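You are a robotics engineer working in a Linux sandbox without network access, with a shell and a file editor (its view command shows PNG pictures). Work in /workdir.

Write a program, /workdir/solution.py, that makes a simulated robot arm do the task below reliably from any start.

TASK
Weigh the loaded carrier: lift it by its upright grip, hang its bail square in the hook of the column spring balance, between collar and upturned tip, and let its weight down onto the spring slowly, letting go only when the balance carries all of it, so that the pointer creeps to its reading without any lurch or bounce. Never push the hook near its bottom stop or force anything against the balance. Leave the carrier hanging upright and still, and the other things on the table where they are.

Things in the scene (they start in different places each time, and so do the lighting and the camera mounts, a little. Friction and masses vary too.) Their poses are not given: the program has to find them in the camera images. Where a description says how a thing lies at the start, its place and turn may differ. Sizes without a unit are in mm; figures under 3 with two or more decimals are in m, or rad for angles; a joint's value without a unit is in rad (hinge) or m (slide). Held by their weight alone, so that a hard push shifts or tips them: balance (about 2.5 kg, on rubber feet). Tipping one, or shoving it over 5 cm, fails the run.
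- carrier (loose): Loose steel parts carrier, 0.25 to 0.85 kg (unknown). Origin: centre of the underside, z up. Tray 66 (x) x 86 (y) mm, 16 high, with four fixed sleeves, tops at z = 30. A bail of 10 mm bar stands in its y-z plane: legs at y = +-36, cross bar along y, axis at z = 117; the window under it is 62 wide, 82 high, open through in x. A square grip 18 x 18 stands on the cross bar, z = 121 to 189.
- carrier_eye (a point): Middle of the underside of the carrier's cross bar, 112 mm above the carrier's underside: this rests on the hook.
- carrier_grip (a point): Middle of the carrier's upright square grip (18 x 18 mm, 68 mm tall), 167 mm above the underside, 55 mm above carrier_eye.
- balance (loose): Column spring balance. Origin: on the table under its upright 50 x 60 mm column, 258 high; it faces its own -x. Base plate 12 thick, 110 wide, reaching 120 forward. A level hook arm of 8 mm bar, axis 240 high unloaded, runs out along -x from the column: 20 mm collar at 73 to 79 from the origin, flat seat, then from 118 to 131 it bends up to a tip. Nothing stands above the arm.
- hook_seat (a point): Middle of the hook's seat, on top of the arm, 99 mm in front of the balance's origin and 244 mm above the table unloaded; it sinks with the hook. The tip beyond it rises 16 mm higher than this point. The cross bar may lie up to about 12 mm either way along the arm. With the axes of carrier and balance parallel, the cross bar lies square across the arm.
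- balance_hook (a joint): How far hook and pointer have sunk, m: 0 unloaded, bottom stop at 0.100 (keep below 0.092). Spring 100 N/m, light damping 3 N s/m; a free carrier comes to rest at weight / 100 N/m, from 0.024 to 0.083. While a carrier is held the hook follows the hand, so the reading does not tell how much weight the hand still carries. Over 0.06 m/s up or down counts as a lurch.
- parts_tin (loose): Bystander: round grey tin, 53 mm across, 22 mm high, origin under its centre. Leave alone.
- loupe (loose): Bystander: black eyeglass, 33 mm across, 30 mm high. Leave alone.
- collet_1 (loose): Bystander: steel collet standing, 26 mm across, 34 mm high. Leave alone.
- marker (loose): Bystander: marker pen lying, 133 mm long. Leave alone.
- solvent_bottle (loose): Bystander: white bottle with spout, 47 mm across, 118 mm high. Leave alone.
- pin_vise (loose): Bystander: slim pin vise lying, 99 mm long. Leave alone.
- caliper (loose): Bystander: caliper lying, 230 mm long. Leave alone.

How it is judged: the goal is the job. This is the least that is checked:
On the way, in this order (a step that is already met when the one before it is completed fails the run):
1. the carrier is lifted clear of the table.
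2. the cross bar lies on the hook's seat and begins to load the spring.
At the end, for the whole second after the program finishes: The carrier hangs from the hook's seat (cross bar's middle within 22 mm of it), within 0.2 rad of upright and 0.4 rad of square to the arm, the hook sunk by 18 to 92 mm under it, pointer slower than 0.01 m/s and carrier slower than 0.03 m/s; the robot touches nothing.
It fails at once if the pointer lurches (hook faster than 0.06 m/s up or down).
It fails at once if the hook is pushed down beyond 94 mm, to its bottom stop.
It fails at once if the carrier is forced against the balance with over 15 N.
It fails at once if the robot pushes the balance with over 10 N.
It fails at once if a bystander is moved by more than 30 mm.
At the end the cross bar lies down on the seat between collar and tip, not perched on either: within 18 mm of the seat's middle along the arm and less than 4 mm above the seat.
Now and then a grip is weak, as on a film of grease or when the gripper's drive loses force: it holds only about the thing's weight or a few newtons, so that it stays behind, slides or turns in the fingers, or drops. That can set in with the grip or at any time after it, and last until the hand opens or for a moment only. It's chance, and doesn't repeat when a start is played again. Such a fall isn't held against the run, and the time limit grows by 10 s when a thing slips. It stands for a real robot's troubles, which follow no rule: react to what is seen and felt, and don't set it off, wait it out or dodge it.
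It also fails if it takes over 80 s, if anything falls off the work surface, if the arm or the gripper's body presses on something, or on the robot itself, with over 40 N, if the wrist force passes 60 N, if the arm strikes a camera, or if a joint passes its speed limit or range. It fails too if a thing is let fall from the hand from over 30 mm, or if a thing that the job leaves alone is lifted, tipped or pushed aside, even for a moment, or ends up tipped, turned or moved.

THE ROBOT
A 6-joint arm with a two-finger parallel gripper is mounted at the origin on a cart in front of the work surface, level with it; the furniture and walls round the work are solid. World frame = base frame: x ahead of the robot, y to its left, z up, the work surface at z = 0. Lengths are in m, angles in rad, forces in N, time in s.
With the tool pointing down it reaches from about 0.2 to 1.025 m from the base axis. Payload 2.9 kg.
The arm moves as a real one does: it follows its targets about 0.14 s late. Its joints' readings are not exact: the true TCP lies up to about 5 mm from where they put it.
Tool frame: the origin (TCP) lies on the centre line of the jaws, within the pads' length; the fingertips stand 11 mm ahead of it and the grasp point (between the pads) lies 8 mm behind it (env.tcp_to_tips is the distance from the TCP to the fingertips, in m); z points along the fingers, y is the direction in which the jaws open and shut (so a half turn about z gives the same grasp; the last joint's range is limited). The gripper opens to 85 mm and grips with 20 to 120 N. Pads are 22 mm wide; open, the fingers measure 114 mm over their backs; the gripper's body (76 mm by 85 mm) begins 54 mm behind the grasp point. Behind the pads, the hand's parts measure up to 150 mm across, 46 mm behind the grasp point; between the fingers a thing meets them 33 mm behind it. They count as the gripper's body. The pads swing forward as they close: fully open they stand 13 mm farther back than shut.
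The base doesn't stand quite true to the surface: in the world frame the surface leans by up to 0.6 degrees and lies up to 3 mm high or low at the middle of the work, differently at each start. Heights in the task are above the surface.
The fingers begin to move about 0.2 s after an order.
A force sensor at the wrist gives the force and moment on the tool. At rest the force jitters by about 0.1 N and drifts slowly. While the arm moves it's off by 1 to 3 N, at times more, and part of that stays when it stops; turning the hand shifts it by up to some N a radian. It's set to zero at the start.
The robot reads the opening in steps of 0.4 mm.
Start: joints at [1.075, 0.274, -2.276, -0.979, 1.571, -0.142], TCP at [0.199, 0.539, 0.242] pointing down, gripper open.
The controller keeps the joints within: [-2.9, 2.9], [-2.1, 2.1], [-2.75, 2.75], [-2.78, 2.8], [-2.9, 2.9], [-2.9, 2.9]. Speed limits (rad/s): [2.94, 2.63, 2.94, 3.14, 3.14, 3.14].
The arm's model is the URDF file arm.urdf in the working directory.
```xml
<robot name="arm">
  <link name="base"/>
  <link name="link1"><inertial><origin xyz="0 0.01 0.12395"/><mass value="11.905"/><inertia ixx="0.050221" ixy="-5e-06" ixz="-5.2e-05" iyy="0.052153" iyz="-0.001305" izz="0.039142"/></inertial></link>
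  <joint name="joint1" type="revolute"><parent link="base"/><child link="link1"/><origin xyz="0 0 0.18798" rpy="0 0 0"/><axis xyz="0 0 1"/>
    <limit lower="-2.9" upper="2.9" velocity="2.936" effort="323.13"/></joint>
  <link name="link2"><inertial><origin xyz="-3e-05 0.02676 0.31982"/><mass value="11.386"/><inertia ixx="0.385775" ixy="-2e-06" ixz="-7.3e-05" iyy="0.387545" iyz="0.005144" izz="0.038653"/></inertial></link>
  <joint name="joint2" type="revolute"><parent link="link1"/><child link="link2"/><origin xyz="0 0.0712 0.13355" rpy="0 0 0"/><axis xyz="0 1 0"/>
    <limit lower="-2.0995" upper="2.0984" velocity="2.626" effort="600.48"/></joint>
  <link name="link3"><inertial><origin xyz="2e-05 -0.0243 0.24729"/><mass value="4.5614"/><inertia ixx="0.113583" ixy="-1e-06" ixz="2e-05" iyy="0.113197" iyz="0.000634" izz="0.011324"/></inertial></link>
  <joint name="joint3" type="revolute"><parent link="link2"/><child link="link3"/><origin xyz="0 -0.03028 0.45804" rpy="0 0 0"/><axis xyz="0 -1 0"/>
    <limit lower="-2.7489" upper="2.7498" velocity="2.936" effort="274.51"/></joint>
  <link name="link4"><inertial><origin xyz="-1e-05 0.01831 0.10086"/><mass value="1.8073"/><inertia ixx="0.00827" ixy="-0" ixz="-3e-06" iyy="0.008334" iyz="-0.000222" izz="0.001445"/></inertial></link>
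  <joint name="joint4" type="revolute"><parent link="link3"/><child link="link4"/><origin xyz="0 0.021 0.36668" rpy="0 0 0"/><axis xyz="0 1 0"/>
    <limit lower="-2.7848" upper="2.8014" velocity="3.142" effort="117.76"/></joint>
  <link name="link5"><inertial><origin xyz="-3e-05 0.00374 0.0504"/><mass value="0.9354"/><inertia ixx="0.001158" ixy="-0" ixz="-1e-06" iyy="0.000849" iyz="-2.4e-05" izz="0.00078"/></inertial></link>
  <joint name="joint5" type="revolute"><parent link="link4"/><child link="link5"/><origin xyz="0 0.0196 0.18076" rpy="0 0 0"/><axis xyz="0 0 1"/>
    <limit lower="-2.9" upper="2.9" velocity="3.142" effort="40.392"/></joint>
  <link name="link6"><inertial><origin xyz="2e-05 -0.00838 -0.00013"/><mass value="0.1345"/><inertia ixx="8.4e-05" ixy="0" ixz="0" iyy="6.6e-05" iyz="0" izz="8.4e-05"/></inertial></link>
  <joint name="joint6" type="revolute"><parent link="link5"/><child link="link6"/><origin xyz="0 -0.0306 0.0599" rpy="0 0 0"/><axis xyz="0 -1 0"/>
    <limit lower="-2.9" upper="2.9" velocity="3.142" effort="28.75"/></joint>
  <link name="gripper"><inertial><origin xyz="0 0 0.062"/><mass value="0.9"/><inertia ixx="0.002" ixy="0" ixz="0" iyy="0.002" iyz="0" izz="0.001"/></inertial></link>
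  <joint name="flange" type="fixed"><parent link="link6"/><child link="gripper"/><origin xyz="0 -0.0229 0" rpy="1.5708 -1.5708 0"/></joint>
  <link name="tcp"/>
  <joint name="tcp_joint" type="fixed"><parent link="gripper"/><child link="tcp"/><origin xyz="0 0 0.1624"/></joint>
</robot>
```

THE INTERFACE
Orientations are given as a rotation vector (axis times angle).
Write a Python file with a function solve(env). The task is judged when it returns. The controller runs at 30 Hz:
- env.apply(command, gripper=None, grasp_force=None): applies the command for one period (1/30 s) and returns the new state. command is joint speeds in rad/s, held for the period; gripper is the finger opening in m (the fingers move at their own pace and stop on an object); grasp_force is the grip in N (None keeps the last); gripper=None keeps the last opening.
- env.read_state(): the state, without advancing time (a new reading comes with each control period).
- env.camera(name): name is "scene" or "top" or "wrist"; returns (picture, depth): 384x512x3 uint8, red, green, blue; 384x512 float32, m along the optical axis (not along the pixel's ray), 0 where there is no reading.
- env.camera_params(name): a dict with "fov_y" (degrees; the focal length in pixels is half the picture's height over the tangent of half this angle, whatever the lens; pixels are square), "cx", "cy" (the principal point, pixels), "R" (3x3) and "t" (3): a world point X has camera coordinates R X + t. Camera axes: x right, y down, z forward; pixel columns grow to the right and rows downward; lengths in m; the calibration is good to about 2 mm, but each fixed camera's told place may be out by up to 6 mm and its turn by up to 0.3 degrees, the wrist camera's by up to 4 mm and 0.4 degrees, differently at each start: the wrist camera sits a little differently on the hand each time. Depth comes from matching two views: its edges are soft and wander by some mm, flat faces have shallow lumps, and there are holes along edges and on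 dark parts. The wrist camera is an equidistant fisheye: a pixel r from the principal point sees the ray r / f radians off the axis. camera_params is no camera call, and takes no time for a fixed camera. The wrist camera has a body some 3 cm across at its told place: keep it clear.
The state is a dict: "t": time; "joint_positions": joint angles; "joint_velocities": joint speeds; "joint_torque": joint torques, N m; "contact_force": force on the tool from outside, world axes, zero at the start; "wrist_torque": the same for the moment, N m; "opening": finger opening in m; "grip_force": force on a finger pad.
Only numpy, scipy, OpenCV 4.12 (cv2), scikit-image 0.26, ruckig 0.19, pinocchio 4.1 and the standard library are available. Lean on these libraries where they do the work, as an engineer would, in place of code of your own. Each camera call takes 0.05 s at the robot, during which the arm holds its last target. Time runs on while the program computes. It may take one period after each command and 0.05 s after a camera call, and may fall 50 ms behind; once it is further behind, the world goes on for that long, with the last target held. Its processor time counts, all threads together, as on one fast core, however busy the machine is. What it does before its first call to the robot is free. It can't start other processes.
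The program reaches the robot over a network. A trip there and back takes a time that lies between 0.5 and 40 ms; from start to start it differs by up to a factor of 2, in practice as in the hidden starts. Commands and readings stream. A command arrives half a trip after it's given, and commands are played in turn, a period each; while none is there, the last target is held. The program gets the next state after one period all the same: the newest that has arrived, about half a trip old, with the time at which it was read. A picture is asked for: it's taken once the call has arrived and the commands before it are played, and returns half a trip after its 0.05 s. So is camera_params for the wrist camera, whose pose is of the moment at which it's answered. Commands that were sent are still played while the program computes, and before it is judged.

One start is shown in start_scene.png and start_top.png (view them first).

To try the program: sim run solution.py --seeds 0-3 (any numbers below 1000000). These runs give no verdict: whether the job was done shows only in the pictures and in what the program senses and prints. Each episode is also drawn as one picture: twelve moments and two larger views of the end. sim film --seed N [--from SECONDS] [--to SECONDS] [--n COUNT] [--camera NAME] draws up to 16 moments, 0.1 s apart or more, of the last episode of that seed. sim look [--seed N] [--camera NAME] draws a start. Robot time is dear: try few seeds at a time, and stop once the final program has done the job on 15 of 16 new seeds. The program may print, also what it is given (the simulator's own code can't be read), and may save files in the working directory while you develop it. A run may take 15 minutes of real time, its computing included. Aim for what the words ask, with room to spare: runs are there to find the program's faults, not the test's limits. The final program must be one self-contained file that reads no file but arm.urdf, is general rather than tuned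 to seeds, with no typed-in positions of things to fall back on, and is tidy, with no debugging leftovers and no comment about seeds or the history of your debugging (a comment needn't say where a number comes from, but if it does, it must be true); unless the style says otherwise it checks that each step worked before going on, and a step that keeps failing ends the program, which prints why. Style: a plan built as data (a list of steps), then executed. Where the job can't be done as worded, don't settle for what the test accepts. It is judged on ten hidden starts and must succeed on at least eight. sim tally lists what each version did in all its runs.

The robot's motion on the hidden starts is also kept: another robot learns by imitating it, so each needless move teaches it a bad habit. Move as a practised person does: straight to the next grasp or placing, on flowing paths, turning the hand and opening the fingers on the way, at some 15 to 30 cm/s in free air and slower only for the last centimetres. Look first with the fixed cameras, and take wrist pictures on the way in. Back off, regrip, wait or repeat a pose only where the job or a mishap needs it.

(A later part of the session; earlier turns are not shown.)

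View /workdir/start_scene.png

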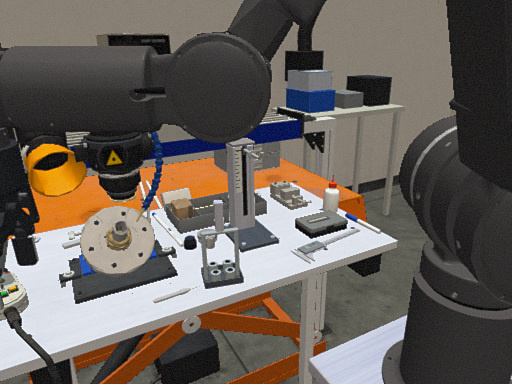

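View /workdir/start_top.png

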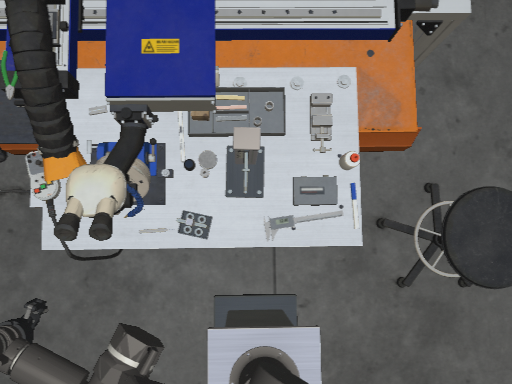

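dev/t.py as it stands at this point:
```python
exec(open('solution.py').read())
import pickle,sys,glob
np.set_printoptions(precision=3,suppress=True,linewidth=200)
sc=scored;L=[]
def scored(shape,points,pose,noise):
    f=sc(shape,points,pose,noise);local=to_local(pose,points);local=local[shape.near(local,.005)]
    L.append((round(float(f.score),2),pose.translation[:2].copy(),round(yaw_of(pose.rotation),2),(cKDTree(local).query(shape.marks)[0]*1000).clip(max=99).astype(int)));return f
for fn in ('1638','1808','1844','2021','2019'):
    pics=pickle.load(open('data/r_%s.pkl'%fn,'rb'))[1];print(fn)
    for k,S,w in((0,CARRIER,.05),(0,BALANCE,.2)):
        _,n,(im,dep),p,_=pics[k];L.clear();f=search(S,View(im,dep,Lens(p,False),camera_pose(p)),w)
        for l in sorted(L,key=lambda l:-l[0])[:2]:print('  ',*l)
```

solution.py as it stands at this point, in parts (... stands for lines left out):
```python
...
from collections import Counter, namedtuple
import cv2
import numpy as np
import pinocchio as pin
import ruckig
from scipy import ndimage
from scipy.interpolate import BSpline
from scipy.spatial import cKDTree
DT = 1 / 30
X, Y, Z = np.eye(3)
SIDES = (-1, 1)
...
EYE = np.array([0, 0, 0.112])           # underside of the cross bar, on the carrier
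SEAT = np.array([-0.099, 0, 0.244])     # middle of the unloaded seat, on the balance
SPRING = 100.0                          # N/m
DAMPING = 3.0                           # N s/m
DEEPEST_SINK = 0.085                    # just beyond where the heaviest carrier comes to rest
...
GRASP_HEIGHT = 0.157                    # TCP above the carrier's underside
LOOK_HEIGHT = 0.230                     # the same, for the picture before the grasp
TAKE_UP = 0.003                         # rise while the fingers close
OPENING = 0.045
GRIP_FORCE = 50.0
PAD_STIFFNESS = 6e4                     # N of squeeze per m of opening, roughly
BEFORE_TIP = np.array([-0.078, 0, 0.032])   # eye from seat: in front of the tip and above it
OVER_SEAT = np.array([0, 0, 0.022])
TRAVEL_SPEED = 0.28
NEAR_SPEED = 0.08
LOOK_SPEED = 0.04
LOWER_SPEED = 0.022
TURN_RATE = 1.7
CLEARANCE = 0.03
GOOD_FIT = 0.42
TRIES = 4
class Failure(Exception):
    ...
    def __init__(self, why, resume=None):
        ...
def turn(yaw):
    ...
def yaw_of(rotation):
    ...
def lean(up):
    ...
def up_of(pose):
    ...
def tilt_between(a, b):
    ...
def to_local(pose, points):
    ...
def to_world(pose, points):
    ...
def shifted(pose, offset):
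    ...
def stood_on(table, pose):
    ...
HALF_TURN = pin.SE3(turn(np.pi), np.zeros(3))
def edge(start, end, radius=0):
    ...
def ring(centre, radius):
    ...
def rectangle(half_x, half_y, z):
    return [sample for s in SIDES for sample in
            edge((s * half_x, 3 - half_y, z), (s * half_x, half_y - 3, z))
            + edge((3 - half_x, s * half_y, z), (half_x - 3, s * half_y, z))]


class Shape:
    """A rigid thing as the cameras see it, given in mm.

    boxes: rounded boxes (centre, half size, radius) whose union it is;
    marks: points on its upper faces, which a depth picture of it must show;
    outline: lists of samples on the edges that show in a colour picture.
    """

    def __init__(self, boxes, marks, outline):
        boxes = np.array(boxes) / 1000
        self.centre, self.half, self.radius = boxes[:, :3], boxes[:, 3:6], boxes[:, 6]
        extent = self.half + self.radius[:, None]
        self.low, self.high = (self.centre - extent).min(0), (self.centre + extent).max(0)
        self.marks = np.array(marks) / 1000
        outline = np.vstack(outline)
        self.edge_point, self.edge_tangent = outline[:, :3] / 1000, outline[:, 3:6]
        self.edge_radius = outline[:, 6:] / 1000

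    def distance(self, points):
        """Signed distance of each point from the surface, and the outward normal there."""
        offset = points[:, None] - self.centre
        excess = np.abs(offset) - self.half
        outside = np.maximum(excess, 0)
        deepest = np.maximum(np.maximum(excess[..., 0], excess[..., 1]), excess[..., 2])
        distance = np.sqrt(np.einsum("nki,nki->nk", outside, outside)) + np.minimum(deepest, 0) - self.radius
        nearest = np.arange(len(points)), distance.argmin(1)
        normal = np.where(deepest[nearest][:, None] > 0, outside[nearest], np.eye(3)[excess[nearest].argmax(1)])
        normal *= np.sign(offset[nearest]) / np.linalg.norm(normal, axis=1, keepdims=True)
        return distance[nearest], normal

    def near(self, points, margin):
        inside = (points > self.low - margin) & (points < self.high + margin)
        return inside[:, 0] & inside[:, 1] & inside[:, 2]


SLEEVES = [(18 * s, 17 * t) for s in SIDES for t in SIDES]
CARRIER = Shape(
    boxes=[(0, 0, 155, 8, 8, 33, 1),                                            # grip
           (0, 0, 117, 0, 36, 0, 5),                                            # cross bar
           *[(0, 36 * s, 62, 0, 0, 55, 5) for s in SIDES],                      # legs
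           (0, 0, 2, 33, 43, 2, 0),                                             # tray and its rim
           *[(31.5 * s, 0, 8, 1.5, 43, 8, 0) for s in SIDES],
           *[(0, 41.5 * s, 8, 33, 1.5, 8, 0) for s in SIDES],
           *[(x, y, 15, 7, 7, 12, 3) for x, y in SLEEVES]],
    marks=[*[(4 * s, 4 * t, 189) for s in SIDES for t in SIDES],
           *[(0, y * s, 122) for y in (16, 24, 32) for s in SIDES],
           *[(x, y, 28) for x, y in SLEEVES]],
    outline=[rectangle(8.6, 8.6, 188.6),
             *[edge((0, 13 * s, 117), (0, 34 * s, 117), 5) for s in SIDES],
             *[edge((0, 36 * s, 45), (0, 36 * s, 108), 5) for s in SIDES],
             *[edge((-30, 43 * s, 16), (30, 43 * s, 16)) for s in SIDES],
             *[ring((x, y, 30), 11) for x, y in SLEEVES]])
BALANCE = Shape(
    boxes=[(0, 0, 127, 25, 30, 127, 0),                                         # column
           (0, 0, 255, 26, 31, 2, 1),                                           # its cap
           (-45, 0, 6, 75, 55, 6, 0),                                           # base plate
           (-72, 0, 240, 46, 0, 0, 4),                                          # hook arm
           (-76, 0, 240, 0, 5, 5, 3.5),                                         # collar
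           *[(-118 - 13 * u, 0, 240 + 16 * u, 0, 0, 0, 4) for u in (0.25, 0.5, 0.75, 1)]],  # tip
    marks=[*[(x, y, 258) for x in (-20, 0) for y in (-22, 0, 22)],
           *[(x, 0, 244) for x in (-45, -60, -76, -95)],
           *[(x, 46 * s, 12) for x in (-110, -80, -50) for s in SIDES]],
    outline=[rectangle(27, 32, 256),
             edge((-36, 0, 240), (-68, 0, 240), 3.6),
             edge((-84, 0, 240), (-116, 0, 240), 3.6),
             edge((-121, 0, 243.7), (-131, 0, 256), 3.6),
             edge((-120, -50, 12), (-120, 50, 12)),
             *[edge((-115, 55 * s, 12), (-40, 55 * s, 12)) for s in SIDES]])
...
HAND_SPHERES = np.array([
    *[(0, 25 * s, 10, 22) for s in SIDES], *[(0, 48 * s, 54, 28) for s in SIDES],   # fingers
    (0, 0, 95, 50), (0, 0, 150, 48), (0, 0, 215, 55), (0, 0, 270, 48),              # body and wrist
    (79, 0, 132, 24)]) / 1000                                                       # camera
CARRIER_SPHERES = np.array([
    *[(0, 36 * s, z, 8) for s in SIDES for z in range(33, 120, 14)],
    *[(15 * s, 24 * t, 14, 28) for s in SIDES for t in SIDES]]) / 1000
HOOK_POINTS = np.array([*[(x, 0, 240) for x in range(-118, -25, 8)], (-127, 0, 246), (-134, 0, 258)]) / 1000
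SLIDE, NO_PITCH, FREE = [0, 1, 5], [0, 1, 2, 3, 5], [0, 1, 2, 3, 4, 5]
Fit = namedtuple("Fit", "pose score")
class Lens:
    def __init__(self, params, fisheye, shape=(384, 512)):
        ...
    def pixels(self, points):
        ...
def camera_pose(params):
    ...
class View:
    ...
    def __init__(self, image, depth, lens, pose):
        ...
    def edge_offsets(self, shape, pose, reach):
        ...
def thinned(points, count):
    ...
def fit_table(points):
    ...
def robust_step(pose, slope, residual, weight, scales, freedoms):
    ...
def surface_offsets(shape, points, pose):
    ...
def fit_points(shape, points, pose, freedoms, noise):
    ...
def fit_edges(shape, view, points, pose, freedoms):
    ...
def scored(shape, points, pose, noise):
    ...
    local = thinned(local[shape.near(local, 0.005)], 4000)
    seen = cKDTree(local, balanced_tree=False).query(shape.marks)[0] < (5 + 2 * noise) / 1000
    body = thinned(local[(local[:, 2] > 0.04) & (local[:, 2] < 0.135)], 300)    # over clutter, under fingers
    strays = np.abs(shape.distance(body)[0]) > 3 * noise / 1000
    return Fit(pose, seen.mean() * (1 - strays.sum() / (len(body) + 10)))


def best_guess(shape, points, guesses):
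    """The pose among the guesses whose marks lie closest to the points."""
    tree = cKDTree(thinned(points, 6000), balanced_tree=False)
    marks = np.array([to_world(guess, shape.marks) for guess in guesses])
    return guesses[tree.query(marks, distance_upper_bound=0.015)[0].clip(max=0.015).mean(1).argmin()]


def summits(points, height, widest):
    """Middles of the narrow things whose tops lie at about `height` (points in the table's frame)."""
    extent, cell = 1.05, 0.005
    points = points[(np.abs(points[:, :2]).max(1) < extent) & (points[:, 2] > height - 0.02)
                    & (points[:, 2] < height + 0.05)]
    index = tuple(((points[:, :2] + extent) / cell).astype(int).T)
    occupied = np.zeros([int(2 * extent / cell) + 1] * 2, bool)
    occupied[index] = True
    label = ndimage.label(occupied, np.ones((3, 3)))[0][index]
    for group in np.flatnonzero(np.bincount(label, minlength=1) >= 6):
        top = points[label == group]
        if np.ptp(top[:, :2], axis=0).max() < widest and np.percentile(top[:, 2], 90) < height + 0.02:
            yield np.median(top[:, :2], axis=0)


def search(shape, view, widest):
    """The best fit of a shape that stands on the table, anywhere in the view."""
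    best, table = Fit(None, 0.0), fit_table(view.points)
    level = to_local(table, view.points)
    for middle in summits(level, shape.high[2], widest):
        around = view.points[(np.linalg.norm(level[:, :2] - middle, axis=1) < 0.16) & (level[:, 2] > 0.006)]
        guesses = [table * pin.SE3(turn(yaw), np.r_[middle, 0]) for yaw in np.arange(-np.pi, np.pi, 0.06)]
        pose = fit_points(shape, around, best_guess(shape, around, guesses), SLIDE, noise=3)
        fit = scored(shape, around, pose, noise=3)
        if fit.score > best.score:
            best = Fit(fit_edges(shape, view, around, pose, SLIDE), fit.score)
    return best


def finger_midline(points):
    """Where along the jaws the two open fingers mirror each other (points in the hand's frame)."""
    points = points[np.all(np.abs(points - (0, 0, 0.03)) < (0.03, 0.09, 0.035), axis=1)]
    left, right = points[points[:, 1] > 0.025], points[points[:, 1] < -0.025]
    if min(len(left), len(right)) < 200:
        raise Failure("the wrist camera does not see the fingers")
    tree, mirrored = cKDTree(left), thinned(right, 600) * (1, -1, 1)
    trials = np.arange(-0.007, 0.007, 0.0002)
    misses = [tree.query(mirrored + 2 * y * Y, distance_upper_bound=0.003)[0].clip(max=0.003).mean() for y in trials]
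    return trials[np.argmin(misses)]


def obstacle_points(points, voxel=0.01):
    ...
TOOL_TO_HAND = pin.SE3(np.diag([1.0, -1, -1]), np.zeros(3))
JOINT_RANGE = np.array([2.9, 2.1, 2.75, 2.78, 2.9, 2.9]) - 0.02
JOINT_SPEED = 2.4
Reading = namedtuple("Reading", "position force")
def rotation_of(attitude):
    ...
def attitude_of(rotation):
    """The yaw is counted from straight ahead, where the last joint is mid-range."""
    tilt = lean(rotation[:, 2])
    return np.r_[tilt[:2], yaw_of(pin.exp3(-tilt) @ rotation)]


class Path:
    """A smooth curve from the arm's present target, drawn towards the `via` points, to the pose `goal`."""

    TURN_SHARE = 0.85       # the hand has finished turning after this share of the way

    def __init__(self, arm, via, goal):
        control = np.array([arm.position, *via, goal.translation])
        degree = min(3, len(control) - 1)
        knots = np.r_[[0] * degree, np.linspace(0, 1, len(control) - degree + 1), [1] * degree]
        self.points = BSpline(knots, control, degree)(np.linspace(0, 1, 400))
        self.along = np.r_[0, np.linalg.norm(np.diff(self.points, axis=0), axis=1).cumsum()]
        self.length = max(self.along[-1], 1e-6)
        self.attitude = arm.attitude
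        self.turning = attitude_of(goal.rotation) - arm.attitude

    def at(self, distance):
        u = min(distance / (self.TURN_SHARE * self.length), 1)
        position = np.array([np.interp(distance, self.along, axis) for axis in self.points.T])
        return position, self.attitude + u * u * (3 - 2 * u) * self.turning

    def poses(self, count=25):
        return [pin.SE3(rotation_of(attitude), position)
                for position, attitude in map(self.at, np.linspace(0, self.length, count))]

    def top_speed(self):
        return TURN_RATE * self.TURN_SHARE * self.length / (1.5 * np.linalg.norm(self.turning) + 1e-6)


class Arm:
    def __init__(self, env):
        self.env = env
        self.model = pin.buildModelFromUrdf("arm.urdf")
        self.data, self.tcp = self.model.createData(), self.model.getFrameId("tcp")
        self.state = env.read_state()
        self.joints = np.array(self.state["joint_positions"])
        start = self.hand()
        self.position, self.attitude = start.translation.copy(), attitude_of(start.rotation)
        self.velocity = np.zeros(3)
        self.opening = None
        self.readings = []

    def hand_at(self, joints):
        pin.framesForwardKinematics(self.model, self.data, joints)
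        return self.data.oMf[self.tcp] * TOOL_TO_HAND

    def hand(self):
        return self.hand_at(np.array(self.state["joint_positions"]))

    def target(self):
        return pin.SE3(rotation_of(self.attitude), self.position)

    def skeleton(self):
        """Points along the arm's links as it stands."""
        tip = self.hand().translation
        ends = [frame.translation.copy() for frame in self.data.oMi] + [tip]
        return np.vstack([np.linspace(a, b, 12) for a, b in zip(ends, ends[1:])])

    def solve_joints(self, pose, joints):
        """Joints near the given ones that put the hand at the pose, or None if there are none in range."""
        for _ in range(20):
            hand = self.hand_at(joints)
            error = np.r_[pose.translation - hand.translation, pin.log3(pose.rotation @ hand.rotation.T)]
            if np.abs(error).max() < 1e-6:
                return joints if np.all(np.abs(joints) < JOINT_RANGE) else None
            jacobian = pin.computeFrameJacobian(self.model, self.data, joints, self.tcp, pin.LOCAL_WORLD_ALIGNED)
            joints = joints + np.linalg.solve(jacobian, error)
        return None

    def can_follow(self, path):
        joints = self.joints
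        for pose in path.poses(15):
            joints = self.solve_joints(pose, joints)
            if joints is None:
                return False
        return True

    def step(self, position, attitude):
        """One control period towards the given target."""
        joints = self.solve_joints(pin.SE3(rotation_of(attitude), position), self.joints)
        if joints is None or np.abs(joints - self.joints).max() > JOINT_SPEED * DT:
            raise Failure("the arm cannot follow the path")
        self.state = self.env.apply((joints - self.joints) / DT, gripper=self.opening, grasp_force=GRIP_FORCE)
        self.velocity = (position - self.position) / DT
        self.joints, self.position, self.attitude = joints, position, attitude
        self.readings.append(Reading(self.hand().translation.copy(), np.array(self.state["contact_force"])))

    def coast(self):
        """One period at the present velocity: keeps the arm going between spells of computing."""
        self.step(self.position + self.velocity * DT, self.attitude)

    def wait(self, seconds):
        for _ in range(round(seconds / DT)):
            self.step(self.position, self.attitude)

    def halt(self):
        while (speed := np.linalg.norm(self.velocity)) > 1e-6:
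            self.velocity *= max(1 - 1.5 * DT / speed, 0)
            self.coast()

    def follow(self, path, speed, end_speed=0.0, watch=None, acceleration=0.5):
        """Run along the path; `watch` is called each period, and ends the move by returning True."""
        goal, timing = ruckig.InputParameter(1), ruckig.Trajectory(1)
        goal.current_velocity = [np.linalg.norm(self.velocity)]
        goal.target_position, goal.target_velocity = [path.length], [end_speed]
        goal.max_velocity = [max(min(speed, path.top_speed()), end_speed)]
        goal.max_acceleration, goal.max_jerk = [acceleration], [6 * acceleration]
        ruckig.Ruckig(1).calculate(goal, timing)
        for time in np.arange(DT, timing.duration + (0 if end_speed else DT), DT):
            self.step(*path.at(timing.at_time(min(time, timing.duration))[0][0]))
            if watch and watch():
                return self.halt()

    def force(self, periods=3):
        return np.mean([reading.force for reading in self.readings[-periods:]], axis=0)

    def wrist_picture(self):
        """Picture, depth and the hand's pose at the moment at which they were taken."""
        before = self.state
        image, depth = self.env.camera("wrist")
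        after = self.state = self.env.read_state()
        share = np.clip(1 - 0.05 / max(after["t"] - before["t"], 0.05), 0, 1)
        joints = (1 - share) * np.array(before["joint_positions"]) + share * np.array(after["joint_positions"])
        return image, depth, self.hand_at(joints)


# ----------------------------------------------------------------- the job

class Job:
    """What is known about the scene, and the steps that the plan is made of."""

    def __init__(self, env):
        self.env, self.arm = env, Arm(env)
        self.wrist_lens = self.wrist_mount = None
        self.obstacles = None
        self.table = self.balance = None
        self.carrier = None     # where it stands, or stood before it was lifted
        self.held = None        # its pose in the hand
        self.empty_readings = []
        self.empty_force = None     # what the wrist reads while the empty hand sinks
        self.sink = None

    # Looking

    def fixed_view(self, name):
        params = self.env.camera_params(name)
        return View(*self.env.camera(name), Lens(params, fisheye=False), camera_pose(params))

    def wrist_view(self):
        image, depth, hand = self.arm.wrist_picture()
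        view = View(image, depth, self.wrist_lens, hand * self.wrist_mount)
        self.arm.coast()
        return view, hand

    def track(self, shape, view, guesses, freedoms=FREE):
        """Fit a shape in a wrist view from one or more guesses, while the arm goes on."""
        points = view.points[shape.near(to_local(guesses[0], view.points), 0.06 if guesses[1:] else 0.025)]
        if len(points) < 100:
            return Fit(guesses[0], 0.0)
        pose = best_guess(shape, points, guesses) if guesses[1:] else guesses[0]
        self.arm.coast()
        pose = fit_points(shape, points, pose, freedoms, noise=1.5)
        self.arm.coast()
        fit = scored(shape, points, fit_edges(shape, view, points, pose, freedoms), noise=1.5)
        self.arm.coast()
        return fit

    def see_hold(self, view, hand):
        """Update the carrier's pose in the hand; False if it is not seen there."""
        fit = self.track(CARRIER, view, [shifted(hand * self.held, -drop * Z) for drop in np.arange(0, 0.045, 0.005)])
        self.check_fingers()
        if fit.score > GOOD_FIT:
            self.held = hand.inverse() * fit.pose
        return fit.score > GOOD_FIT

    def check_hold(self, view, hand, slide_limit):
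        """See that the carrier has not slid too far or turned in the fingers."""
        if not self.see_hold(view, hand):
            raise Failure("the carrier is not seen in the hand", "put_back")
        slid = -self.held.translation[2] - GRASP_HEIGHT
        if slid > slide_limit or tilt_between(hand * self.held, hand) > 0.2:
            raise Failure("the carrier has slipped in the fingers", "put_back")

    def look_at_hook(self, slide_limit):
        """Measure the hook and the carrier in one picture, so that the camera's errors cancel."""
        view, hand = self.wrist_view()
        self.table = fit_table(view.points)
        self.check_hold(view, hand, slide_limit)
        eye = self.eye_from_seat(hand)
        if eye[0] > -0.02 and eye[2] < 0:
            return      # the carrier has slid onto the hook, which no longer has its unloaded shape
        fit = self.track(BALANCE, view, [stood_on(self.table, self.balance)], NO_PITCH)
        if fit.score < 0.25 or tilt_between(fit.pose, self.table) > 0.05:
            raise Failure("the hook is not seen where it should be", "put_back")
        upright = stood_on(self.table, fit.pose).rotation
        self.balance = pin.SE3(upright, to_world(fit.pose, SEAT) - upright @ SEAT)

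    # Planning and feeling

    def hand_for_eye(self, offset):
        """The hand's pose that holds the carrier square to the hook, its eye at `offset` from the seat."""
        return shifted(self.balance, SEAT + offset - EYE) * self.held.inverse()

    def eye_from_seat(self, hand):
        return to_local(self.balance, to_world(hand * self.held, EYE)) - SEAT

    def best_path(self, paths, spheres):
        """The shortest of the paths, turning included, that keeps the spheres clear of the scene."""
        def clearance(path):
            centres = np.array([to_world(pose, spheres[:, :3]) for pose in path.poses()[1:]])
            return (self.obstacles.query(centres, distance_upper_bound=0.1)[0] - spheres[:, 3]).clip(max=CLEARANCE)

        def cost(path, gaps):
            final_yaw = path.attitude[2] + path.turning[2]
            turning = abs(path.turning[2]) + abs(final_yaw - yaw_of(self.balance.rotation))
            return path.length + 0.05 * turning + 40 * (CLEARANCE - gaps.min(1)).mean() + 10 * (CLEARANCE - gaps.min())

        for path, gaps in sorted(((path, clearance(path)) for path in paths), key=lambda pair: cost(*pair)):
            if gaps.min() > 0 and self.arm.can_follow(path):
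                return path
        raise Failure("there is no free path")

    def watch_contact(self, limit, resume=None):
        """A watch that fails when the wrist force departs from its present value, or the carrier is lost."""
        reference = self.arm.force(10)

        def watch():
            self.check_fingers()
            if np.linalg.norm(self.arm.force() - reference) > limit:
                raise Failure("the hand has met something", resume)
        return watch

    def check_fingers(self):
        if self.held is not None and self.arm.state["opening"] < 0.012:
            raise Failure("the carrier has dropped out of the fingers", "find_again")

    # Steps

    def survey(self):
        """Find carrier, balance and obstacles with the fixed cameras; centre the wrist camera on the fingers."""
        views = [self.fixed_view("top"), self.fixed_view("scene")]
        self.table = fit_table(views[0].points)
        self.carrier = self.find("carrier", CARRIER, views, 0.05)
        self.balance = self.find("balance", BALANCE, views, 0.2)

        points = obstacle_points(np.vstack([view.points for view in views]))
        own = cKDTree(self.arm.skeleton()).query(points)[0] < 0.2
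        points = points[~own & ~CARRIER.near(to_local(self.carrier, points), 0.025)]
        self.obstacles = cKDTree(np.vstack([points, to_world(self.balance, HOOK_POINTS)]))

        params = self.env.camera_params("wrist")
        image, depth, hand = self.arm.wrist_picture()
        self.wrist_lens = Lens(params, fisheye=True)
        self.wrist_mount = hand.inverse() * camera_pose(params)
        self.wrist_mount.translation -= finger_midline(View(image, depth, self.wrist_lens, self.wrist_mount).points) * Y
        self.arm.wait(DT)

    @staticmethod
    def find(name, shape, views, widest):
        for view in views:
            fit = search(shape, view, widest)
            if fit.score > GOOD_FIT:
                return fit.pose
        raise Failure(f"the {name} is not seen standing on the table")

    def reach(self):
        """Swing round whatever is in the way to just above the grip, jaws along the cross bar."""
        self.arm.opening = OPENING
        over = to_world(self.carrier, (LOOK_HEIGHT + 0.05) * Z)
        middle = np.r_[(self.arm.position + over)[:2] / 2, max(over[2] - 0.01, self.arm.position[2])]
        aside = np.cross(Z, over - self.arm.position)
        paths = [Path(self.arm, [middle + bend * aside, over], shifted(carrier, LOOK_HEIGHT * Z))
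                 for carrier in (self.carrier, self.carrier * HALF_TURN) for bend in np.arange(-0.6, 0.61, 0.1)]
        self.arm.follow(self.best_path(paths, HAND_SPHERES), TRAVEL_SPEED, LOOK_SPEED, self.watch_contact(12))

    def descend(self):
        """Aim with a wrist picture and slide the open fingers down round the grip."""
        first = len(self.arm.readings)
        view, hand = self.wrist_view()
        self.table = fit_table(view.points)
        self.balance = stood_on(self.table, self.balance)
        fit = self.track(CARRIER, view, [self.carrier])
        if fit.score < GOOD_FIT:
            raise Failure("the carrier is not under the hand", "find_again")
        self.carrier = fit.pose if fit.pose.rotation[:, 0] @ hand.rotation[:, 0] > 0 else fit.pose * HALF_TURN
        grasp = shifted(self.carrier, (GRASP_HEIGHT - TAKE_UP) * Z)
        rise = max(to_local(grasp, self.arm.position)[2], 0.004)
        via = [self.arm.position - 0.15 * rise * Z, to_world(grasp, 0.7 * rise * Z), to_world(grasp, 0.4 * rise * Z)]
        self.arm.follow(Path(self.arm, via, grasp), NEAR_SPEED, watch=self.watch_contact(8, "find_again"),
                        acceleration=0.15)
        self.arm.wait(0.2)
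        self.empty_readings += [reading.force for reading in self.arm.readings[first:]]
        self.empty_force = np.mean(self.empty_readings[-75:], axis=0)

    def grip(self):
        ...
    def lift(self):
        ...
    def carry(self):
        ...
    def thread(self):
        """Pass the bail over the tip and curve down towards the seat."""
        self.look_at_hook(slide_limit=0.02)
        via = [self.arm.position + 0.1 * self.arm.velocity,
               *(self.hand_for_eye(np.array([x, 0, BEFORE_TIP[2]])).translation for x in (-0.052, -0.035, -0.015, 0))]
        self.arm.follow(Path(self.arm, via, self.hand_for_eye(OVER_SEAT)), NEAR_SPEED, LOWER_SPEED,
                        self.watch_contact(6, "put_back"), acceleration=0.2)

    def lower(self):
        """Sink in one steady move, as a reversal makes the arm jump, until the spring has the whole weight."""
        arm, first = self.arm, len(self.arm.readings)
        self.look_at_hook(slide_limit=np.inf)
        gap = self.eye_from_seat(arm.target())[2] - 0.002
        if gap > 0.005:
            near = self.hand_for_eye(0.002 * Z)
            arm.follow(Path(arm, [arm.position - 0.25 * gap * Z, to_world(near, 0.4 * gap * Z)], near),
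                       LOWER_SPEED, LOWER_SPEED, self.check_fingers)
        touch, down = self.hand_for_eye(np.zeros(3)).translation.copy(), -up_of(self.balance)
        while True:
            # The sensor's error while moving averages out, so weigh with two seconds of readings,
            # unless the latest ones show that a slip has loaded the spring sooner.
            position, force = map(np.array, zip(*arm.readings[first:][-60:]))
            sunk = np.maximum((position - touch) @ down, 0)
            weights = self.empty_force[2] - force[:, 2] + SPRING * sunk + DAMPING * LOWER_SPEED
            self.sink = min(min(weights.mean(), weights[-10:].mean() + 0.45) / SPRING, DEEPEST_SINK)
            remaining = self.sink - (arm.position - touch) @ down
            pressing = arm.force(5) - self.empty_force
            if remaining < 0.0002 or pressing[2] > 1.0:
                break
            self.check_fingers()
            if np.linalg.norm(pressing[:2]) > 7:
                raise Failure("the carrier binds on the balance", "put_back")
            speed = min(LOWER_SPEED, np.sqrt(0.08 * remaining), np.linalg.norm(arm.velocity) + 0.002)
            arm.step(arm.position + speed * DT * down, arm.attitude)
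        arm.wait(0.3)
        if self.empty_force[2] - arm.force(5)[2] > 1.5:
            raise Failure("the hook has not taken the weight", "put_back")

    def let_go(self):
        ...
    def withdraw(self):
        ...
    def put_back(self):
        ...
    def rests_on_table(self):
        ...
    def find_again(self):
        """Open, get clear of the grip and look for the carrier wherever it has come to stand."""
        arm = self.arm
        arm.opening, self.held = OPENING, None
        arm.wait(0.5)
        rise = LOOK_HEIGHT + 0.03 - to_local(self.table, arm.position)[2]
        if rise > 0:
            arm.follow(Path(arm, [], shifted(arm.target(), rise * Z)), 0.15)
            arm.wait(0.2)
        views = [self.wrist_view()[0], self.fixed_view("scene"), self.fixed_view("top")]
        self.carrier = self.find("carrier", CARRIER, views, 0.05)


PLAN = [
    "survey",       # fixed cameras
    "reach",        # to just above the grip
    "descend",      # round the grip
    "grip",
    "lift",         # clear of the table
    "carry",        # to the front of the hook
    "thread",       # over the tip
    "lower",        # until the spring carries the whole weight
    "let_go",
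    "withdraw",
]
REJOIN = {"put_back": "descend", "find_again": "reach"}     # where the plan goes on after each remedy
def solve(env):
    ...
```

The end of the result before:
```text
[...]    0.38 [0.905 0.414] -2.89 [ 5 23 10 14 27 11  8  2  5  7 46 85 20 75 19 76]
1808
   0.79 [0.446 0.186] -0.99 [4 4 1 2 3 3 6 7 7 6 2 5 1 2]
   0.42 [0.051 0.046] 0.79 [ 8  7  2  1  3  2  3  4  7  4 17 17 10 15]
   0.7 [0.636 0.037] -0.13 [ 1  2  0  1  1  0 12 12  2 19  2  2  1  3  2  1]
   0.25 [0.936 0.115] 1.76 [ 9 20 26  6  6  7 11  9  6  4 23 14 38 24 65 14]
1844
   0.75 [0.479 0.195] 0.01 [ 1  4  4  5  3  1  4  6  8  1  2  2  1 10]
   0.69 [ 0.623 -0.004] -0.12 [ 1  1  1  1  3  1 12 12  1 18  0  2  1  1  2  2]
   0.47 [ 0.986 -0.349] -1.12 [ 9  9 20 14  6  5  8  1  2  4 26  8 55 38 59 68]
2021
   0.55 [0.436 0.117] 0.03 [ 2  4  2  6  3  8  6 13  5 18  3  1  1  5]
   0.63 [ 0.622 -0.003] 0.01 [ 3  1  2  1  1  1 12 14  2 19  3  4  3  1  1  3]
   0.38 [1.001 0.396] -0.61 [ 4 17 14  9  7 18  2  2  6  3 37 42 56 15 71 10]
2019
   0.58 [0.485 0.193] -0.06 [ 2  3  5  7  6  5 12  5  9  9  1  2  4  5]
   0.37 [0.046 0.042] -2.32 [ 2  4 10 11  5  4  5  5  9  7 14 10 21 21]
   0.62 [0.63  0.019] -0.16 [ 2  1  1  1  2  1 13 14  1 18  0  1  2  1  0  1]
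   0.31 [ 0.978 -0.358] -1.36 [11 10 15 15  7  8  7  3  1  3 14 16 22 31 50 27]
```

```bash
cd /workdir; python3 - <<'E'
exec(open('dev/ed.py').read())
s=open('solution.py').read()
edit(
s[s.index('def search(shape'):s.index('def finger_midline')],
'''def table_round(shape, pose, floor):
    """The share of a frame drawn round the shape's foot on which the bare table is seen."""
    low, high = shape.low[:2] - 0.02, shape.high[:2] + 0.02
    corners = np.array([low, (high[0], low[1]), high, (low[0], high[1]), low])
    frame = np.vstack([np.linspace(a, b, 8) for a, b in zip(corners, corners[1:])])
    return np.mean(floor.query(to_world(pose, np.c_[frame, np.zeros(len(frame))]))[0] < 0.015)


def search(shape, view, widest):
    """The best fit of a shape that stands on the table, anywhere in the view."""
    best, table = Fit(None, 0.0), fit_table(view.points)
    level = to_local(table, view.points)
    floor = cKDTree(view.points[np.abs(level[:, 2]) < 0.006], balanced_tree=False)
    for middle in summits(level, shape.high[2], widest):
        around = view.points[(np.linalg.norm(level[:, :2] - middle, axis=1) < 0.16) & (level[:, 2] > 0.006)]
        guesses = [table * pin.SE3(turn(yaw), np.r_[middle, 0]) for yaw in np.arange(-np.pi, np.pi, 0.06)]
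        pose = fit_points(shape, around, best_guess(shape, around, guesses), SLIDE, noise=3)
        score = scored(shape, around, pose, noise=3).score * min(table_round(shape, pose, floor) / 0.5, 1)
        if score > best.score:
            best = Fit(fit_edges(shape, view, around, pose, SLIDE), score)
    return best


def find(name, shape, views, widest):
    fit = max((search(shape, view, widest) for view in views), key=lambda fit: fit.score)
    if fit.score < GOOD_FIT:
        raise Failure(f"the {name} is not seen standing on the table")
    return fit.pose


''',
s[s.index('    @staticmethod'):s.index('    def reach(')],'',
'self.find("balance", BALANCE, views, 0.2)','find("balance", BALANCE, views[:1], 0.2)',
'''        self.carrier = self.find("carrier", CARRIER, views, 0.05)
        self.balance''','''        self.carrier = find("carrier", CARRIER, views, 0.05)
        self.balance''',
'self.find("carrier"','find("carrier"')
E
cat > dev/t.py <<'E'
exec(open('solution.py').read())
import pickle,sys,glob
np.set_printoptions(precision=1,suppress=True,linewidth=200)
sc=scored;tr=table_round;L=[]
def scored(*a,**k):
    f=sc(*a,**k);L.append(f.score);return f
def table_round(*a):
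    r=tr(*a);L[-1]=(round(float(L[-1]*min(r/.5,1)),2),round(float(r),1));return r
d=pickle.load(open(glob.glob('data/cap_0*')[0],'rb'));lens=Lens(d['wrist'][1],True)
class E:
    def read_state(s): return d['s']
j=Job(E());j.arm.coast=lambda:0;rng=np.random.default_rng(0);bad={}
for fn in sorted(glob.glob('data/r_*'))[2:]:
    log,pics,ev,mount=pickle.load(open(fn,'rb'));o=[];R=[]
    for k,S,w in((0,CARRIER,.05),(1,CARRIER,.05),(0,BALANCE,.2)):
        _,n,(im,dep),p,_=pics[k];L.clear();R.append(search(S,View(im,dep,Lens(p,False),camera_pose(p)),w).pose);o.append(sorted(L)[::-1][:2])
    print(fn,o)
    for tag,S,g,fr in (('descend',CARRIER,R[1],FREE),('thread',BALANCE,R[2],NO_PITCH)):
        _,n,(im,dep),_,st=[p for p in pics if p[0]==tag][0];v=View(im,dep,lens,j.arm.hand_at(st['joint_positions'])*pin.SE3(mount));T=fit_table(v.points)
        ref=j.track(S,v,[stood_on(T,g)],fr).pose;pt=EYE if S is CARRIER else SEAT
        for r in(.01,.015,.02):
          for a in np.arange(8)*np.pi/4:
            f=j.track(S,v,[stood_on(T,ref*pin.SE3(turn(rng.normal()*.025),r*turn(a)[:,0]))],fr);e=to_local(ref,to_world(f.pose,pt))-pt
            if np.abs(e).max()>.002: bad.setdefault((tag,r),[]).append((round(a,1),round(f.score,2),(e*1000).round().tolist()))
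for k,v in bad.items():print(k,len(v),[(float(a),float(b),c) for a,b,c in v[:12]])
E
python3 dev/t.py
```

```text
data/r_1638.pkl [[(0.73, 1.0), (0.56, 0.5)], [(0.8, 1.0), (0.04, 0.1)], [(0.7, 0.9), (0.16, 0.3)]]
data/r_1640.pkl [[(0.72, 1.0)], [(0.94, 1.0)], [(0.7, 0.9), (0.14, 0.3)]]
data/r_1642.pkl [[(0.72, 0.9), (0.03, 0.1)], [(0.98, 1.0), (0.0, 0.0)], [(0.76, 0.8), (0.19, 0.3)]]
data/r_1643.pkl [[(0.78, 1.0)], [(0.9, 0.9), (0.0, 0.0)], [(0.71, 0.9), (0.14, 0.3)]]
data/r_1748.pkl [[(0.72, 1.0)], [(0.94, 1.0)], [(0.7, 0.9), (0.14, 0.3)]]
data/r_1749.pkl [[(0.78, 1.0)], [(0.9, 0.9), (0.0, 0.0)], [(0.71, 0.9), (0.14, 0.3)]]
data/r_1808.pkl [[(0.79, 0.9), (0.42, 0.7)], [(0.89, 1.0)], [(0.7, 0.9), (0.17, 0.3)]]
data/r_1809.pkl [[(0.74, 1.0), (0.26, 0.7)], [(0.84, 0.9), (0.25, 1.0)], [(0.75, 0.9), (0.22, 0.3)]]
data/r_1810.pkl [[(0.71, 1.0), (0.25, 0.7)], [(0.92, 1.0)], [(0.67, 0.8), (0.15, 0.2)]]
data/r_1811.pkl [[(0.63, 1.0), (0.3, 0.7)], [(0.89, 1.0), (0.07, 0.1)], [(0.71, 0.9), (0.17, 0.3)]]
data/r_1844.pkl [[(0.75, 1.0)], [(0.86, 0.9)], [(0.69, 0.9), (0.23, 0.2)]]
data/r_1852.pkl [[(0.67, 1.0), (0.35, 0.7)], [(0.85, 0.9)], [(0.65, 0.9), (0.17, 0.2)]]
data/r_1855.pkl [[(0.75, 1.0), (0.28, 0.7)], [(0.91, 1.0)], [(0.72, 0.9), (0.15, 0.3)]]
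data/r_1868.pkl [[(0.71, 1.0)], [(0.88, 1.0), (0.03, 0.2)], [(0.72, 0.9), (0.16, 0.2)]]
data/r_2016.pkl [[(0.73, 1.0), (0.37, 0.6)], [(0.91, 1.0), (0.03, 0.2)], [(0.71, 0.9), (0.14, 0.2)]]
data/r_2019.pkl [[(0.58, 1.0), (0.37, 0.6)], [(0.88, 0.9)], [(0.62, 0.9), (0.16, 0.2)]]
data/r_2020.pkl [[(0.65, 1.0)], [(0.83, 0.9), (0.22, 0.3)], [(0.67, 0.9), (0.18, 0.4)]]
data/r_2021.pkl [[(0.55, 1.0)], [(0.9, 1.0), (0.04, 0.1)], [(0.63, 0.9), (0.19, 0.2)]]
('descend', 0.015) 82 [(2.4, 0.86, [-3.0, 7.0, -0.0]), (3.1, 0.53, [-10.0, -6.0, -2.0]), (3.9, 0.71, [-3.0, -5.0, -1.0]), (0.0, 0.53, [11.0, -4.0, -1.0]), (0.8, 0.62, [5.0, 5.0, -1.0]), (1.6, 0.75, [-0.0, 10.0, 0.0]), (4.7, 0.98, [0.0, -4.0, 0.0]), (5.5, 0.69, [5.0, -5.0, -0.0]), (1.6, 0.86, [-0.0, 5.0, 1.0]), (2.4, 0.83, [-3.0, 6.0, -0.0]), (3.1, 0.22, [-15.0, -6.0, -0.0]), (3.9, 0.51, [-8.0, -5.0, -1.0])]
('descend', 0.02) 124 [(0.8, 0.88, [0.0, 5.0, 1.0]), (1.6, 0.77, [-0.0, 9.0, 0.0]), (2.4, 0.26, [-9.0, 14.0, -2.0]), (3.1, 0.02, [-19.0, -1.0, -1.0]), (3.9, 0.43, [-9.0, -4.0, -2.0]), (4.7, 0.42, [0.0, -18.0, -0.0]), (5.5, 0.68, [0.0, -11.0, 0.0]), (0.0, 0.02, [19.0, 1.0, -2.0]), (0.8, 0.4, [10.0, 5.0, -2.0]), (1.6, 0.74, [0.0, 9.0, -0.0]), (2.4, 0.76, [-0.0, 10.0, 0.0]), (3.9, 0.71, [-0.0, -7.0, 1.0])]
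('thread', 0.015) 19 [(3.1, 0.06, [-12.0, 0.0, -0.0]), (3.1, 0.06, [-16.0, -0.0, -0.0]), (1.6, 0.62, [-0.0, 7.0, 0.0]), (3.1, 0.06, [-18.0, -0.0, -0.0]), (3.1, 0.05, [-17.0, -0.0, -0.0]), (3.1, 0.06, [-16.0, -0.0, -0.0]), (3.1, 0.06, [-17.0, -0.0, -0.0]), (3.1, 0.04, [-18.0, -0.0, -0.0]), (3.1, 0.06, [-9.0, -0.0, -0.0]), (3.1, 0.08, [-13.0, 0.0, -0.0]), (3.1, 0.05, [-15.0, -0.0, 0.0]), (3.1, 0.05, [-20.0, -0.0, -0.0])]
('thread', 0.02) 66 [(2.4, 0.14, [-17.0, 4.0, -0.0]), (3.1, 0.05, [-21.0, 0.0, -0.0]), (3.9, 0.08, [-18.0, -7.0, -1.0]), (4.7, 0.2, [0.0, -16.0, 0.0]), (5.5, 0.62, [-0.0, -7.0, -0.0]), (2.4, 0.1, [-14.0, 1.0, 1.0]), (3.1, 0.05, [-19.0, -0.0, -0.0]), (3.9, 0.18, [-20.0, 0.0, 0.0]), (1.6, 0.15, [0.0, 21.0, -0.0]), (2.4, 0.1, [-16.0, -0.0, -0.0]), (3.1, 0.07, [-21.0, 0.0, -0.0]), (3.9, 0.18, [-21.0, 0.0, 0.0])]
('descend', 0.01) 3 [(3.9, 0.71, [-2.0, -11.0, -1.0]), (2.4, 0.95, [-3.0, 2.0, 0.0]), (5.5, 0.98, [3.0, -0.0, 0.0])]
```

```bash
cd /workdir; python3 - <<'E'
exec(open('dev/ed.py').read())
s=open('solution.py').read()
edit(
'''    marks=[*[(x, y, 258) for x in (-20, 0) for y in (-22, 0, 22)],
           *[(x, 0, 244) for x in (-45, -60, -76, -95)],
           *[(x, 46 * s, 12) for x in (-110, -80, -50) for s in SIDES]],''',
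'''    marks=[*[(x, y, 258) for x in (-22, 0) for y in (-27, 0, 27)],
           (-50, 0, 244), (-76, 0, 249), (-100, 0, 244), (-130, 0, 259),
           *[(x, 50 * s, 12) for x in (-115, -80, -50) for s in SIDES]],''',
'''def summits(''','''def scattered(pose, doubt, step=0.005):
    """The pose, and copies of it on a level grid that reaches `doubt` to each side."""
    offsets = np.arange(-doubt, doubt + step / 2, step)
    return [pose] + [shifted(pose, x * X + y * Y) for x in offsets for y in offsets]


def summits(''',
'''0.06 if guesses[1:] else 0.025)]''','''0.05)]''',
'''best_guess(shape, points, guesses) if guesses[1:] else guesses[0]''','''best_guess(shape, points, guesses)''',
"from one or more guesses, while","from the best of the guesses, while",
"def look_at_hook(self, slide_limit):","def look_at_hook(self, doubt, slide_limit):",
"[stood_on(self.table, self.balance)], NO_PITCH","scattered(stood_on(self.table, self.balance), doubt), NO_PITCH",
"look_at_hook(slide_limit=0.02)","look_at_hook(doubt=0.02, slide_limit=0.02)",
"look_at_hook(slide_limit=np.inf)","look_at_hook(doubt=0, slide_limit=np.inf)",
"self.track(CARRIER, view, [self.carrier])","self.track(CARRIER, view, scattered(stood_on(self.table, self.carrier), 0.02))",
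"    tree = cKDTree(thinned(points, 6000), balanced_tree=False)","    tree = cKDTree(thinned(points, 15000), balanced_tree=False, compact_nodes=False)")
s=open('dev/t.py').read()
s=s.replace("[stood_on(T,g)]","scattered(stood_on(T,g),.02)").replace("[stood_on(T,ref*pin.SE3(turn(rng.normal()*.025),r*turn(a)[:,0]))]","scattered(stood_on(T,ref*pin.SE3(turn(rng.normal()*.025),r*turn(a)[:,0])),.02)").replace("(.01,.015,.02)","(.008,.016,.022)").replace("print(fn,o)","print(o[2],end='')")
s+='''
import time
TT=[];j.arm.coast=lambda:TT.append(time.process_time())
j.arm.coast();v=View(im,dep,lens,v.pose);j.arm.coast();fit_table(v.points);j.track(S,v,scattered(ref,.02),fr);print(np.diff(TT)*1000)
'''
open('dev/t.py','w').write(s)
E
OMP_NUM_THREADS=1 python3 dev/t.py
```

```text
[(0.7, 0.9), (0.14, 0.3)][(0.7, 0.9), (0.1, 0.3)][(0.75, 0.8), (0.2, 0.6)][(0.65, 0.9), (0.1, 0.2)][(0.7, 0.9), (0.1, 0.3)][(0.65, 0.9), (0.1, 0.2)][(0.7, 0.9), (0.12, 0.6)][(0.7, 0.9), (0.22, 0.3)][(0.67, 0.8), (0.18, 0.3)][(0.71, 0.9), (0.14, 0.3)][(0.69, 0.9), (0.18, 0.2)][(0.65, 0.9), (0.13, 0.2)][(0.71, 0.9), (0.11, 0.3)][(0.67, 0.9), (0.13, 0.3)][(0.71, 0.9), (0.14, 0.3)][(0.62, 0.9), (0.23, 0.3)][(0.67, 0.9), (0.1, 0.3)][(0.63, 0.9), (0.14, 0.2)][12.  22.  10.1 17.8]
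```

```bash
cd /workdir; cat > dev/patch.py <<'E'
CASES=[('grip',0,38,.01835),('front',0,0,0),('hook',0,0,0),('lower',55,2,.0184)]
exec(open('dev/patch_drop.py').read())
_cf=Job.check_fingers;_n=dict(n=0)
def _c(j):
    _cf(j)
    if j.env.tag=={'front':'thread','hook':'lower'}.get(CASE[0]):
        _n['n']+=1
        if _n['n']==(1 if CASE[0]=='front' else 50): raise Failure('injected','put_back')
Job.check_fingers=_c
E
sim run dev/wrap.py --seeds 24-27 > out.txt; cut -c1-150 out.txt; rm -r dev/patch.py data/lock*
```

```text
seed 24: stopped at 3.68 s: the force at the wrist passed 60 N (3.68 s, 0.25 s of it while the program computed)
  peaks (forces smoothed over 0.04 s; joint_speed as a share of its limit): {'wrist_N': 64.71, 'joint_speed': 0.4}
  printed:
    CASE ('grip', 0, 38, 0.01835)
    0.00 survey
    0.47 reach
       PATH len 0.49 turn 0.56 gap 29
    2.84 descend
          CAR 0.99 d [-4.3  4.6  0.7] lean [ 1.7 -8.9] yaw 0.005 | [455.5 201.7 112.7] lean [8.4 3.5] yaw 1.785
seed 25: ran (19.61 s, 0.52 s of it while the program computed)
  peaks (forces smoothed over 0.04 s; joint_speed as a share of its limit): {'wrist_N': 5.26, 'joint_speed': 0.61}
  printed:
    CASE ('lower', 55, 2, 0.0184)
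    The carrier hangs on the balance, which reads 4.7 N.
    0.00 survey
    0.57 reach
       PATH len 0.49 turn -2.02 gap 33
    3.20 descend
          CAR 0.99 d [-4.5  4.8  0.7] lean [0.2 1.4] yaw 0.018 | [452.  148.8 112.7] lean [1.2 0.9] yaw -0.787
    4.90 grip
    5.43 lift
          CAR 1.00 d [-0.5 -0.4  0.8] lean [1.8 1.4] yaw 0.005 | [452.4 148.9 131.2] lean [ 4.1 -4.1] yaw -0.783
    6.23 carry
       PATH len 0.20 turn 0.83 gap 38
    7.60 thread
          CAR 1.00 d [ 0.1 -0.1 -0.4] lean [0.1 2.2] yaw -0.006 | [436.6  32.8 276.7] lean [-1. -7.] yaw 0.040
          BAL 0.62 d [2.7 1.6 0.9] lean [-0. -0.] yaw 0.002 | [523.   30.2 244.9] lean [-0. -0.] yaw 0.045
    9.11 lower
          CAR 0.75 d [-0.2  0.   0.9] lean [ 0.6 -7.7] yaw -0.002 | [523.2  29.6 273.8] lean [-0.3 -8.5] yaw 0.043
          BAL 0.81 d [ 0.6 -0.3  0.9] lean [ 0.6 -0. ] yaw 0.004 | [523.6  29.9 244.9] lean [0.6 0. ] yaw 0.049
    12.57 let_go
    15.88 withdraw
          CAR 0.73 d [ 0.1  0.4 -5.9] lean [-2.3  0.5] yaw 0.008 | [524.1  30.4 197.8] lean [-2.7 -0.6] yaw 0.057
    end 17.3
    HANG mean [  0.4   0.4 -47.1  -2.6   0.2  10. ] amp [0.1 0.  0.2 0.2 3.9 2.9]
    sink 41.7 residual N -0.28
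    saved 2197
seed 26: ran (39.48 s, 0.47 s of it while the program computed)
  peaks (forces smoothed over 0.04 s; joint_speed as a share of its limit): {'wrist_N': 16.14, 'joint_speed': 0.49}
  printed:
    CASE ('hook', 0, 0, 0)
    Step 'lower': injected; going on with 'put_back'.
    The carrier hangs on the balance, which reads 4.7 N.
    0.00 survey
    0.53 reach
       PATH len 0.52 turn 0.91 gap inf
    2.99 descend
          CAR 0.99 d [-14.    5.6   0.7] lean [-0.5  2.1] yaw -0.015 | [454.4  96.3 112.7] lean [-1.5 -1.5] yaw 2.110
    4.76 grip
    5.29 lift
          CAR 1.00 d [0.7 1.1 2.1] lean [ 1.7 -3.5] yaw 0.002 | [454.   96.2 132.3] lean [ 0.8 -2.6] yaw 2.111
    6.09 carry
       PATH len 0.20 turn -1.93 gap 29
    8.26 thread
          CAR 1.00 d [0.1 0.  0.2] lean [ 0.4 -1. ] yaw 0.000 | [429.3  -5.4 283.1] lean [-11.1 -16.9] yaw 0.181
          BAL 0.62 d [-1.4 -8.3  1.3] lean [1.5 0. ] yaw -0.001 | [512.7  -0.7 245.3] lean [1.5 0.3] yaw 0.185
    9.77 lower
          CAR 0.77 d [-0.  -0.  -0.4] lean [-0.3  4.2] yaw 0.000 | [514.1  -1.2 270.9] lean [-1.3  4.5] yaw 0.185
          BAL 0.81 d [0.6 0.7 1.8] lean [ 0.8 -0.1] yaw -0.014 | [513.2   0.1 245.8] lean [0.8 0.1] yaw 0.171
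    11.70 put_back
          CAR 1.00 d [0.  0.  0.1] lean [ 0.1 -1.7] yaw -0.001 | [455.   97.3 139.8] lean [-7.1 -4.2] yaw 2.112
    21.81 descend
          CAR 1.00 d [-0.3 -1.1  0.9] lean [-0.2 -2.2] yaw -0.002 | [455.7  96.5 112.9] lean [2.  0.9] yaw 2.109
    22.81 grip
    23.34 lift
          CAR 1.00 d [-0.1 -0.2  0.1] lean [1.8 0.5] yaw -0.000 | [455.7  96.3 127.7] lean [0.6 3.8] yaw 2.110
    24.14 carry
       PATH len 0.20 turn -1.94 gap 29
    26.34 thread
          CAR 1.00 d [0.1 0.  0.3] lean [ 0.3 -1.1] yaw -0.001 | [430.2 -11.6 283.2] lean [ -8.8 -18. ] yaw 0.166
          BAL 0.62 d [-0.4 -0.5  1.4] lean [0.9 0. ] yaw 0.014 | [512.9  -0.4 245.4] lean [0.9 0.2] yaw 0.185
    27.85 lower
          CAR 0.74 d [-0.1 -0.  -0.4] lean [-0.1  2.4] yaw 0.000 | [514.4  -1.1 270.8] lean [-1.2  2.9] yaw 0.185
          BAL 0.81 d [0.5 0.2 2.1] lean [ 0.2 -0. ] yaw -0.002 | [513.3  -0.2 246.1] lean [ 0.2 -0. ] yaw 0.183
    31.38 let_go
    35.75 withdraw
          CAR 0.72 d [-0.2  0.1 -1.2] lean [5.  0.4] yaw 0.002 | [513.6  -0.2 199.3] lean [4.6 0.1] yaw 0.184
    end 37.1
    HANG mean [  0.4  -0.1 -46.9   4.7   1.3   4.1] amp [0.1 0.  0.1 0.4 2.9 1.6]
    sink 46.2 residual N 0.26
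    saved 2195
seed 27: ran (29.92 s, 0.35 s of it while the program computed)
  peaks (forces smoothed over 0.04 s; joint_speed as a share of its limit): {'wrist_N': 16.95, 'joint_speed': 0.26}
  printed:
    CASE ('front', 0, 0, 0)
    Step 'thread': injected; going on with 'put_back'.
    The carrier hangs on the balance, which reads 7.7 N.
    0.00 survey
    0.38 reach
       PATH len 0.52 turn -1.40 gap 31
    2.85 descend
          CAR 0.99 d [-1.5 -8.   0.7] lean [0.9 3.1] yaw 0.008 | [495.6 149.9 112.7] lean [1.5 2.9] yaw -0.171
    4.64 grip
    5.14 lift
          CAR 1.00 d [-0.8 -0.8  0.3] lean [-2.1  3. ] yaw 0.000 | [495.1 149.3 131.6] lean [0.5 1.6] yaw -0.170
    5.94 carry
       PATH len 0.22 turn 0.10 gap 43
    7.34 thread
          CAR 1.00 d [ 0.1 -0.   0.2] lean [-0.4 -0. ] yaw -0.001 | [460.8  12.  277.1] lean [-2.3 -5.4] yaw -0.068
    7.57 put_back
          CAR 1.00 d [-0.  0. -0.] lean [ 0.  -0.2] yaw -0.000 | [496.6 149.8 140.1] lean [-0.4 -1.2] yaw -0.171
    12.37 descend
          CAR 1.00 d [1.5 0.6 0. ] lean [0.3 4. ] yaw 0.003 | [496.8 150.5 112. ] lean [0.9 3.9] yaw -0.168
    13.36 grip
    13.86 lift
          CAR 1.00 d [-0.3  0.1  0.3] lean [-2.2  2.8] yaw -0.001 | [496.3 150.3 127.5] lean [-2.2  8.3] yaw -0.167
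    14.66 carry
       PATH len 0.22 turn 0.10 gap 43
    16.09 thread
          CAR 1.00 d [-0.1 -0.   0.4] lean [-0.5 -4.1] yaw -0.006 | [461.1   9.3 278.1] lean [-7.3 -9.9] yaw -0.074
          BAL 0.62 d [-5.2 -2.9  1.1] lean [1.2 0. ] yaw 0.001 | [538.7  -3.  245.1] lean [ 1.2 -0. ] yaw -0.067
    17.52 lower
          CAR 0.75 d [ 0.1  0.  -0.6] lean [0.5 3.3] yaw 0.009 | [539.9  -3.6 271. ] lean [0.3 3.6] yaw -0.057
          BAL 0.81 d [ 0.2 -0.2  0.9] lean [ 1.5 -0. ] yaw -0.009 | [538.9  -3.2 244.9] lean [ 1.5 -0.1] yaw -0.077
    22.52 let_go
    26.28 withdraw
          CAR 0.76 d [ 0.1 -0.4 -0.4] lean [0.6 5.1] yaw -0.012 | [539.4  -3.6 168.2] lean [0.6 3.9] yaw -0.089
    end 27.7
    HANG mean [  0.6  -0.3 -76.8   1.9   2.7  -3.3] amp [0.1 0.1 0.1 0.9 1.1 3.8]
    sink 76.9 residual N 0.11
    saved 2196
seed 24 drawn, picture: /workdir/pics/film_35_24.png
seed 25 drawn, picture: /workdir/pics/film_35_25.png
seed 26 drawn, picture: /workdir/pics/film_35_26.png
seed 27 drawn, picture: /workdir/pics/film_35_27.png
4 run
```

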